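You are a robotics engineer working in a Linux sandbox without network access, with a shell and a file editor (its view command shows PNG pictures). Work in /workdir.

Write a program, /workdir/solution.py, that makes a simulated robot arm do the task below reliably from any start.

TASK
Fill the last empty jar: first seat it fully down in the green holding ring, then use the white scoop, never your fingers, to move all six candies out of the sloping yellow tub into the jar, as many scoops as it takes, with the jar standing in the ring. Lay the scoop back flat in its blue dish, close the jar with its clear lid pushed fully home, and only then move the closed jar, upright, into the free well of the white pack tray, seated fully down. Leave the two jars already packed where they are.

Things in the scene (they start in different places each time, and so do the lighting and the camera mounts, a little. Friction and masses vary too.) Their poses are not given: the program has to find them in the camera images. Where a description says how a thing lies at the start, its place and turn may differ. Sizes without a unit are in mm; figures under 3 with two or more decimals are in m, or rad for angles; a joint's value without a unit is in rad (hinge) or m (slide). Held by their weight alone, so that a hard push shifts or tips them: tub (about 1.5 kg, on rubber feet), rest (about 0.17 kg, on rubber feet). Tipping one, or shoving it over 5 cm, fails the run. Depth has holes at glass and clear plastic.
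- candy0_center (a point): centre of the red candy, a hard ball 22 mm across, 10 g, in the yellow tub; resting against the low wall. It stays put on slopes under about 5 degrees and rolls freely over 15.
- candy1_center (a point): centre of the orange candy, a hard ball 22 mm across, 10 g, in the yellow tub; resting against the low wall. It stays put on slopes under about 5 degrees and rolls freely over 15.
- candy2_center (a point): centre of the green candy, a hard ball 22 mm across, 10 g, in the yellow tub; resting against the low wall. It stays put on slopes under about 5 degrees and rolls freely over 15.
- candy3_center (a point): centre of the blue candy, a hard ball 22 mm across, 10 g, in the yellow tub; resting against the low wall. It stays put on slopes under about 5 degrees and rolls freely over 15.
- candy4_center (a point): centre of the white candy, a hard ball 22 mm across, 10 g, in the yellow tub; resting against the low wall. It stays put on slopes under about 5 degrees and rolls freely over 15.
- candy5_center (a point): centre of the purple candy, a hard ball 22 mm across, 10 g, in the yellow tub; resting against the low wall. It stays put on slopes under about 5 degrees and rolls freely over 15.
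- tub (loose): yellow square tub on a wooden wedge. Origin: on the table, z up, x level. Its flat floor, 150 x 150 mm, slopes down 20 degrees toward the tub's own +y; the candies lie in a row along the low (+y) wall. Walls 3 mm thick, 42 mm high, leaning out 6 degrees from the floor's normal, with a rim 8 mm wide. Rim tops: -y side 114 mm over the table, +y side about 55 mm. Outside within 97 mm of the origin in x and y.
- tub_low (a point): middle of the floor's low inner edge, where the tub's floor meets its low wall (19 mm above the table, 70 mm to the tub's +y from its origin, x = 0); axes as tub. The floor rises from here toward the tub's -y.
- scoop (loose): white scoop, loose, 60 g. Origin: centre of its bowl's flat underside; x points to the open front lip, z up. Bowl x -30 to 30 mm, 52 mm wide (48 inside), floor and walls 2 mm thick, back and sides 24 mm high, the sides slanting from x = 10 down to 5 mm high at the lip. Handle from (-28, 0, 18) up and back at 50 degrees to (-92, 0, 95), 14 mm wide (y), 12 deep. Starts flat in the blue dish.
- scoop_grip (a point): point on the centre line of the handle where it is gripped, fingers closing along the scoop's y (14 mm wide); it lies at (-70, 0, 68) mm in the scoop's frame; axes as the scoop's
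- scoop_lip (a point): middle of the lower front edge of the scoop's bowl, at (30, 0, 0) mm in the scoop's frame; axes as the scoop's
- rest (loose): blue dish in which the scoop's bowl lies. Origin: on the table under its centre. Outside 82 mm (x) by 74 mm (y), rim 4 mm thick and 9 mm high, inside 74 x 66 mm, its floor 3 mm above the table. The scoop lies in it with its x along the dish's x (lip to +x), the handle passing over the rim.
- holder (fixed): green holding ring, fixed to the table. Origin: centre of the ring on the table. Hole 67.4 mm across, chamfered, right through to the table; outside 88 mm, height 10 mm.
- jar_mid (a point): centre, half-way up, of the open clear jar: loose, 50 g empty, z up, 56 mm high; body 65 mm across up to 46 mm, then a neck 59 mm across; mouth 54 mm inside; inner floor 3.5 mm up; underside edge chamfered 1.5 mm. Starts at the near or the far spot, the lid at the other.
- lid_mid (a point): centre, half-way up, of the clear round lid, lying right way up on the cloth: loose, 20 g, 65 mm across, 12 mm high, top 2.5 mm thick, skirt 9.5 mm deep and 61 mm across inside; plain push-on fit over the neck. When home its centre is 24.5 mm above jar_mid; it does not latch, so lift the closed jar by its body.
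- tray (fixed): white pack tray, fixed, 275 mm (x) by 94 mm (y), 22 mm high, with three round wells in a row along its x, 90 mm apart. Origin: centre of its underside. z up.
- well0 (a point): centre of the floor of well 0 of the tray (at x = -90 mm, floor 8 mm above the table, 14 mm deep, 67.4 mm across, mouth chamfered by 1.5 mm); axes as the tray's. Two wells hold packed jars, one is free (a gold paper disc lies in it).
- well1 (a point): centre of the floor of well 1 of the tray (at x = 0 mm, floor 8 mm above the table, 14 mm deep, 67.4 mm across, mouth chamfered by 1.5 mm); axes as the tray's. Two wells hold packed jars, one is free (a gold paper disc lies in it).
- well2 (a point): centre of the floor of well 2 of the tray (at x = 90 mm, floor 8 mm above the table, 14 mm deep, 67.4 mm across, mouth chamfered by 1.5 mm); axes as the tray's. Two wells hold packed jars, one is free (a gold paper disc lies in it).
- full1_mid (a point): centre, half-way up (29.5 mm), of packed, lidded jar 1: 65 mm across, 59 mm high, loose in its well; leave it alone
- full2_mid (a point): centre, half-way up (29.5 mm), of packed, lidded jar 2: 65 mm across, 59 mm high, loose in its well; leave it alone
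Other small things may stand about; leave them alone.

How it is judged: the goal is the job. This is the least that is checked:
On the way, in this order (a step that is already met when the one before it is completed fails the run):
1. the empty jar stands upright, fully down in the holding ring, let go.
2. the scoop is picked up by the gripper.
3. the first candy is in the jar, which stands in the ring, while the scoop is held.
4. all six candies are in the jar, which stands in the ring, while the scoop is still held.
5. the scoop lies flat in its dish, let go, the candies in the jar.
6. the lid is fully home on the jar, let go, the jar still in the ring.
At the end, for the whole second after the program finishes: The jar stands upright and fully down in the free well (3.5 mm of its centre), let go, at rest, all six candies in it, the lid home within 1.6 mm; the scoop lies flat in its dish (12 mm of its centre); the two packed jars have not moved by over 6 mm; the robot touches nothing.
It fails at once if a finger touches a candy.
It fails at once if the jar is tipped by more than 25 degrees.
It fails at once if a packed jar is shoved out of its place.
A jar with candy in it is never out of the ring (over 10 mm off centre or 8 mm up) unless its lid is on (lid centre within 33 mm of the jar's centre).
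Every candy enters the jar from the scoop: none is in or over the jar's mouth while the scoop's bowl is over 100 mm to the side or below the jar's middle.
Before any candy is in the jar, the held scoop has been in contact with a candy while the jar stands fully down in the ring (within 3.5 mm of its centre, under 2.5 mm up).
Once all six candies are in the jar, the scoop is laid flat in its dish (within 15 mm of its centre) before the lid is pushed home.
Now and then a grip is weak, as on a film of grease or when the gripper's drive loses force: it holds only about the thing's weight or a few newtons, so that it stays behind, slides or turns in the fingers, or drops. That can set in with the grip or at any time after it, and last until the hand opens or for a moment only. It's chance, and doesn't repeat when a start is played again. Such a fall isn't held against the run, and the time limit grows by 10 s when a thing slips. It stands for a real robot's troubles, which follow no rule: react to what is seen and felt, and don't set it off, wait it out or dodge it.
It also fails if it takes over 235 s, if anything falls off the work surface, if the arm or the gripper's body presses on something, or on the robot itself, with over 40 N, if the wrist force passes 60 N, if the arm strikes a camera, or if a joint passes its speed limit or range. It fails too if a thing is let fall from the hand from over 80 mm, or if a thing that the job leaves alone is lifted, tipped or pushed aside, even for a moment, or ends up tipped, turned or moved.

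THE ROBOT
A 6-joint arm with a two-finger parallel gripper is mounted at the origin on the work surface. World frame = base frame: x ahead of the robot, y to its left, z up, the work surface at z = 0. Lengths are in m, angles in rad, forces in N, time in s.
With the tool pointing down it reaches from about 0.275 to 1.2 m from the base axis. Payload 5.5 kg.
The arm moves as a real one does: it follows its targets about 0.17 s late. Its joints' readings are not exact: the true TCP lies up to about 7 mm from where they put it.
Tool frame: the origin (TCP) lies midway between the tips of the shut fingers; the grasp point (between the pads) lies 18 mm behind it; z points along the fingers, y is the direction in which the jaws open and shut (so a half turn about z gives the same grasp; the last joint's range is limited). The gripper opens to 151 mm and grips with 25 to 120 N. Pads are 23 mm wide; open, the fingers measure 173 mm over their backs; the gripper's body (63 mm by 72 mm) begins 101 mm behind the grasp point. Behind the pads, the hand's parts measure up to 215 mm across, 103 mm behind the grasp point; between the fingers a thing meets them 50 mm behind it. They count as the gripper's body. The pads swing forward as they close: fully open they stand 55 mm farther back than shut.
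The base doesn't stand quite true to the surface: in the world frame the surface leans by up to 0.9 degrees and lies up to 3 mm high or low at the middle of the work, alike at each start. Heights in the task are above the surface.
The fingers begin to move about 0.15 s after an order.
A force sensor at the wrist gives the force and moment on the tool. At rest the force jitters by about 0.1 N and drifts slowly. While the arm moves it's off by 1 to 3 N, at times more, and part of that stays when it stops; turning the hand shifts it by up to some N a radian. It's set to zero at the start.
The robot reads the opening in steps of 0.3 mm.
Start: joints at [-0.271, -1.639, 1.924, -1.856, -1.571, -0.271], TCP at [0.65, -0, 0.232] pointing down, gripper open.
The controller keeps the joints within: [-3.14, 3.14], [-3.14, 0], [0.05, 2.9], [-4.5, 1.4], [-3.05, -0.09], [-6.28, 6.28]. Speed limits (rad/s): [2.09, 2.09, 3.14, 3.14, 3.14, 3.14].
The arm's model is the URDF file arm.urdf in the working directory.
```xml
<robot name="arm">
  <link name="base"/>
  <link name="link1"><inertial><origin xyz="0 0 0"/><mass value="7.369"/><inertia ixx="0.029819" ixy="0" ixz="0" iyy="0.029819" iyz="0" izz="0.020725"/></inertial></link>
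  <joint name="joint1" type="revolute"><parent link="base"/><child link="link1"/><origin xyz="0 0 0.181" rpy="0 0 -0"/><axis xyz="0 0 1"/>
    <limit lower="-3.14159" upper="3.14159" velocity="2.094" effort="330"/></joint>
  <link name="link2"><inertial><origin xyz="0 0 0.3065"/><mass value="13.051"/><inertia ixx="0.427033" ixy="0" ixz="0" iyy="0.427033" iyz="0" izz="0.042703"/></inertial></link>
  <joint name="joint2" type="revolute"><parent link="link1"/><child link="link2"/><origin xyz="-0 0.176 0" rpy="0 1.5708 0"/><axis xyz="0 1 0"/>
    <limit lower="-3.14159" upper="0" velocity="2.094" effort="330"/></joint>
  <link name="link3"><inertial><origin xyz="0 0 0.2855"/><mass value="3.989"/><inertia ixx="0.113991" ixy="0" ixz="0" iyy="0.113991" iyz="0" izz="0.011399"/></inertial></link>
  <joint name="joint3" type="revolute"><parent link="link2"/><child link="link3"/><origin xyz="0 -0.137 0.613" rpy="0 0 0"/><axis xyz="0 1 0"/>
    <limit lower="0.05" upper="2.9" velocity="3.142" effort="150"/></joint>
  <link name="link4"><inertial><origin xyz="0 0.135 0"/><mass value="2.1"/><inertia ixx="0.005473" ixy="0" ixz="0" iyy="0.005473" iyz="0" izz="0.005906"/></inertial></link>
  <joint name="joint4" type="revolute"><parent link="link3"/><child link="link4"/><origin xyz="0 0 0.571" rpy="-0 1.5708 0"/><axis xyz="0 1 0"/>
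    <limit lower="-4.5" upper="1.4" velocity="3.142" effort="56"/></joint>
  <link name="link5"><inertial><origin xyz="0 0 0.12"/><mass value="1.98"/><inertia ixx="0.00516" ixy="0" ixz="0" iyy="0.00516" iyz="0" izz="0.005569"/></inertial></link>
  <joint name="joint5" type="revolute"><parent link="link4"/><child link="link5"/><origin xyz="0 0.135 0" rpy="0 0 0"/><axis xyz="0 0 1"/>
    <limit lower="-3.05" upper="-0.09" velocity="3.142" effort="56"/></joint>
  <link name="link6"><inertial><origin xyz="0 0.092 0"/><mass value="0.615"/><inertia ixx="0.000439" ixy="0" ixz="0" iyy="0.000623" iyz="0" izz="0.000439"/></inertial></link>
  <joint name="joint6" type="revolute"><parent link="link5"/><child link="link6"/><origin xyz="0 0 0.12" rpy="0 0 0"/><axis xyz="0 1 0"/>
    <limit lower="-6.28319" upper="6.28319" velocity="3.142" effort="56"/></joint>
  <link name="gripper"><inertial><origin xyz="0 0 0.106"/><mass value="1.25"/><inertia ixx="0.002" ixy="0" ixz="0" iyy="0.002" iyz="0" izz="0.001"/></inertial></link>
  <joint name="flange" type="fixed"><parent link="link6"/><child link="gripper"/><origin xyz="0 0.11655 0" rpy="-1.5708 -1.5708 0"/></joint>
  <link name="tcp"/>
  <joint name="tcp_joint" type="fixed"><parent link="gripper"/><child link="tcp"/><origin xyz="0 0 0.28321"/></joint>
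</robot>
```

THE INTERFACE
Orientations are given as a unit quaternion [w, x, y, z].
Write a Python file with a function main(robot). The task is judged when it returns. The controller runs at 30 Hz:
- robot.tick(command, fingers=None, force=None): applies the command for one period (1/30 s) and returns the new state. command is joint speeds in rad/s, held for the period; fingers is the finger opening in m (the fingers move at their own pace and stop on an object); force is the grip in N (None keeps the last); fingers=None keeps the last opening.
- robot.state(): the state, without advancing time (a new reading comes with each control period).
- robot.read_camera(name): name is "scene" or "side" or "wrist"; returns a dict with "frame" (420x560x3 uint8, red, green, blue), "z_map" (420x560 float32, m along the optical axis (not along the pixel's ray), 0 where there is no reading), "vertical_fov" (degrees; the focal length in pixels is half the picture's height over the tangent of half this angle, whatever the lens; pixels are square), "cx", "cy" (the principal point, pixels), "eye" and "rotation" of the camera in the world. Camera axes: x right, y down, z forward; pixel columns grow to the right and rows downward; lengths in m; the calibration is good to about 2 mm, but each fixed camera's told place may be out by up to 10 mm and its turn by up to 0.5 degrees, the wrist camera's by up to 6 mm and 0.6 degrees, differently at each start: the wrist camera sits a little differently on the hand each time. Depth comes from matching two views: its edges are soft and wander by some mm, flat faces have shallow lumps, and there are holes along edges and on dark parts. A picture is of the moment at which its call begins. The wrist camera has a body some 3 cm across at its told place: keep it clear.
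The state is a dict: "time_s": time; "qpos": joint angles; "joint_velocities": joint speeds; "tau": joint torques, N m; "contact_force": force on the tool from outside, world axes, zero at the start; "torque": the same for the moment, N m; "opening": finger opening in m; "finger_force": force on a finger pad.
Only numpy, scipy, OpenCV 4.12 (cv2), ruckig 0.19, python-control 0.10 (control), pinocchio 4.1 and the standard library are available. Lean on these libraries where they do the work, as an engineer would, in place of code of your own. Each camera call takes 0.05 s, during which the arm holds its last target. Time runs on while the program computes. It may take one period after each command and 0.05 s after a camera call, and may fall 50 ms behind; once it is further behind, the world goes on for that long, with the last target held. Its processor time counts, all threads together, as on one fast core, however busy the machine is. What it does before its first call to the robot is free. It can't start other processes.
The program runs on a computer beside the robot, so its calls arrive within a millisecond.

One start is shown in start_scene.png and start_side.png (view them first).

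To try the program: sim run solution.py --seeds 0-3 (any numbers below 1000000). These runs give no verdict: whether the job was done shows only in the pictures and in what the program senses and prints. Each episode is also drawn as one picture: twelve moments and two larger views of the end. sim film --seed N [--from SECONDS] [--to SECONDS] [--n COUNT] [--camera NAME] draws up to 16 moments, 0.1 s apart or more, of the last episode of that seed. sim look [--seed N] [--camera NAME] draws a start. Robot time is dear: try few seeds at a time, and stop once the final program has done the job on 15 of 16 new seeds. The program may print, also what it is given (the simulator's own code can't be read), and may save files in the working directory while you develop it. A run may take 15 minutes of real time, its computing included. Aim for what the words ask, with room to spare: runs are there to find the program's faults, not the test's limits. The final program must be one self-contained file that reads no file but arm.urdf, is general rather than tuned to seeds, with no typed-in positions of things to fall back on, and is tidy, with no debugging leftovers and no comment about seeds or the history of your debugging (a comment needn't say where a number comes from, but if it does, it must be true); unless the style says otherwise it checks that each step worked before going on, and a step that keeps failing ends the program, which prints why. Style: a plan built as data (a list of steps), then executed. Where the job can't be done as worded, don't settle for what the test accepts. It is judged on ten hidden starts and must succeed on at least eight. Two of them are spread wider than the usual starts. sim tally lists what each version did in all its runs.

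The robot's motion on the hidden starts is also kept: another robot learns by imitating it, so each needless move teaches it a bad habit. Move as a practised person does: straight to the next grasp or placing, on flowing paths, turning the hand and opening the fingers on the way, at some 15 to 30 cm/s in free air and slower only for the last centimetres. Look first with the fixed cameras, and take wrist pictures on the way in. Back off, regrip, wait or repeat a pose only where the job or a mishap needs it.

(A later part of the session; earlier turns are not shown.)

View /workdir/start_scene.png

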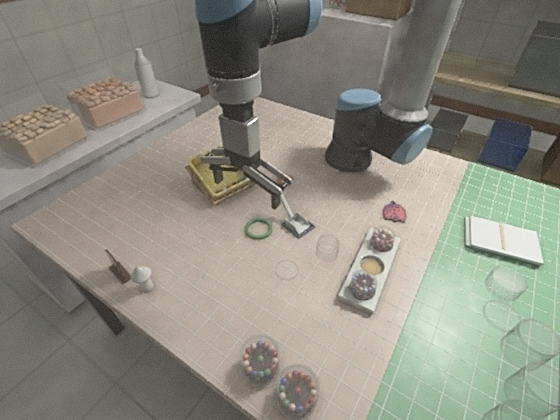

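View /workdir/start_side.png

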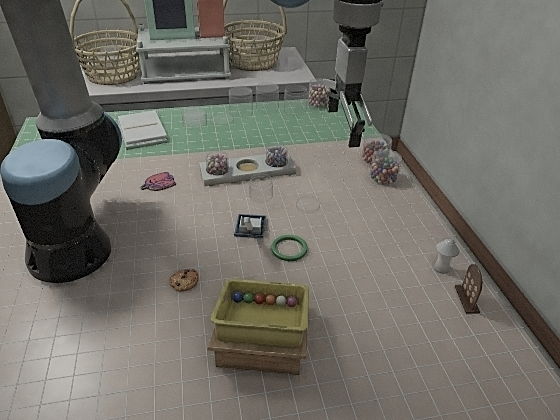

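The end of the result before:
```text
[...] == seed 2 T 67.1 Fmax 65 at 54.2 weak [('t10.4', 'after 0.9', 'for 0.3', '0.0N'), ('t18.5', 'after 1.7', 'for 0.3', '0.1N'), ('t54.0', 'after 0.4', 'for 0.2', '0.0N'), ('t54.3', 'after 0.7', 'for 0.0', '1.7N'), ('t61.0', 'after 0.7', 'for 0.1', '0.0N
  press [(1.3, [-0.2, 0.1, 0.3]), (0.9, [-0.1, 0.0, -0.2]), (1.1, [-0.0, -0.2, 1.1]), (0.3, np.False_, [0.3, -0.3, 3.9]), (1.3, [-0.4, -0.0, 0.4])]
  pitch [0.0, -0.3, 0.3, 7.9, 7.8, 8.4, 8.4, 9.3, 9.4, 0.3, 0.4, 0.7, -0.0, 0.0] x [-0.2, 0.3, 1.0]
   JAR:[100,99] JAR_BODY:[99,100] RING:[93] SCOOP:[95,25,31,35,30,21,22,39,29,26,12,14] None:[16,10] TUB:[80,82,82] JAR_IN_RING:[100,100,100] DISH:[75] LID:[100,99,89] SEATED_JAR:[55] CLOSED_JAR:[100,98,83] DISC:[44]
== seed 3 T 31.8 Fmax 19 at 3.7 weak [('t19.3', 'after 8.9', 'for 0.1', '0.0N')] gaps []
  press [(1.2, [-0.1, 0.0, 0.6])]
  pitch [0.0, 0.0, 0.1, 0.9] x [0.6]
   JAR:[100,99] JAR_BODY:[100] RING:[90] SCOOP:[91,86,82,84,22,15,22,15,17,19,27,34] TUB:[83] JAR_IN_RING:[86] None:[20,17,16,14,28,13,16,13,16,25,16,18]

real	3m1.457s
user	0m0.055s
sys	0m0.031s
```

```bash
cd /workdir; i=0; for a in "2 53 63" "3 19 25"; do echo == $a; python3 dev/rep.py $a | cut -c1-130; cp pics/b.png pics/b$i.png; cp pics/a.png pics/a$i.png; i=$((i+1)); done
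```

View /workdir/pics/a0.png

View /workdir/pics/film_27_3.png

```text
== 2 53 63
53.24 grasp []
53.64 put ['lid', 'jar']
53.88 recover ['lid']
54.21 press_home []
54.24 recover ['lid']
54.27 recover ['lid']
54.77 pick ['lid', 'jar']
54.77     pic29 LID [549.9  59.1   2.3  56.7  -0.8  -0.3] d[ 5.5 -3.1  0. ] 0.99 0.99
55.66 grasp []
56.06 put ['lid', 'jar']
57.46     pic30 SEATED_JAR [701.1 -81.3   2.1  30.   -0.7   0.2] d[-0.2 -0.1 -0. ] 0.55 0.55
57.46     pic30 LID [696.  -76.4 106.8  31.   -0.8   0.7] d[0.3 0.2 0. ] 0.89 0.89
57.54   in_hand [0.3, -0.0, 4.3, 0.0, -0.0, 0.0]
57.91 press_home []
59.01   pressed True [-0.0, -0.2, 1.1] [-0.5, 0.7, 5.5]
59.01 let_go []
59.31 pick ['jar', 'well']
59.31     pic31 CLOSED_JAR [701.  -82.    2.4  30.   -0.7   0.2] d[-0.2 -0.5 -0. ] 1.00 1.00
59.92 grasp []
60.33 put ['jar', 'well']
60.56 recover ['jar']
60.89 press_home []
61.19   pressed False [0.3, -0.3, 3.9] [-2.7, 1.0, 20.6]
61.19 let_go []
61.23 recover ['jar']
61.46 pick ['jar', 'well']
61.46     pic32 CLOSED_JAR [701.1 -82.2   2.5  30.   -0.7   0.2] d[-0.5 -0.8 -0. ] 0.98 0.98
61.91 grasp []
62.31 put ['jar', 'well']
gaps []
== 3 19 25
19.27 recover ['scoop']
19.73     pic12 SCOOP [577.8  24.7   4.5  81.7   0.5  -1.3] d[-0.4 -1.   1.4] 0.38 0.50
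21.25 recover ['scoop']
21.4     pic14 SCOOP [574.5  22.2   3.2  67.8  -0.4  -0.8] d[ 1.9 -2.2 -8.9] 0.29 0.51
22.75 recover ['scoop']
22.9     pic16 SCOOP [574.1  22.    3.3  67.1  -1.2  -0.3] d[ 2.5 -2.4 -8.8] 0.31 0.51
24.25 recover ['scoop']
24.4     pic18 SCOOP [573.1  22.8   3.3  68.2  -1.2   0. ] d[ 4.6 -3.   1.1] 0.28 0.51
gaps []
```

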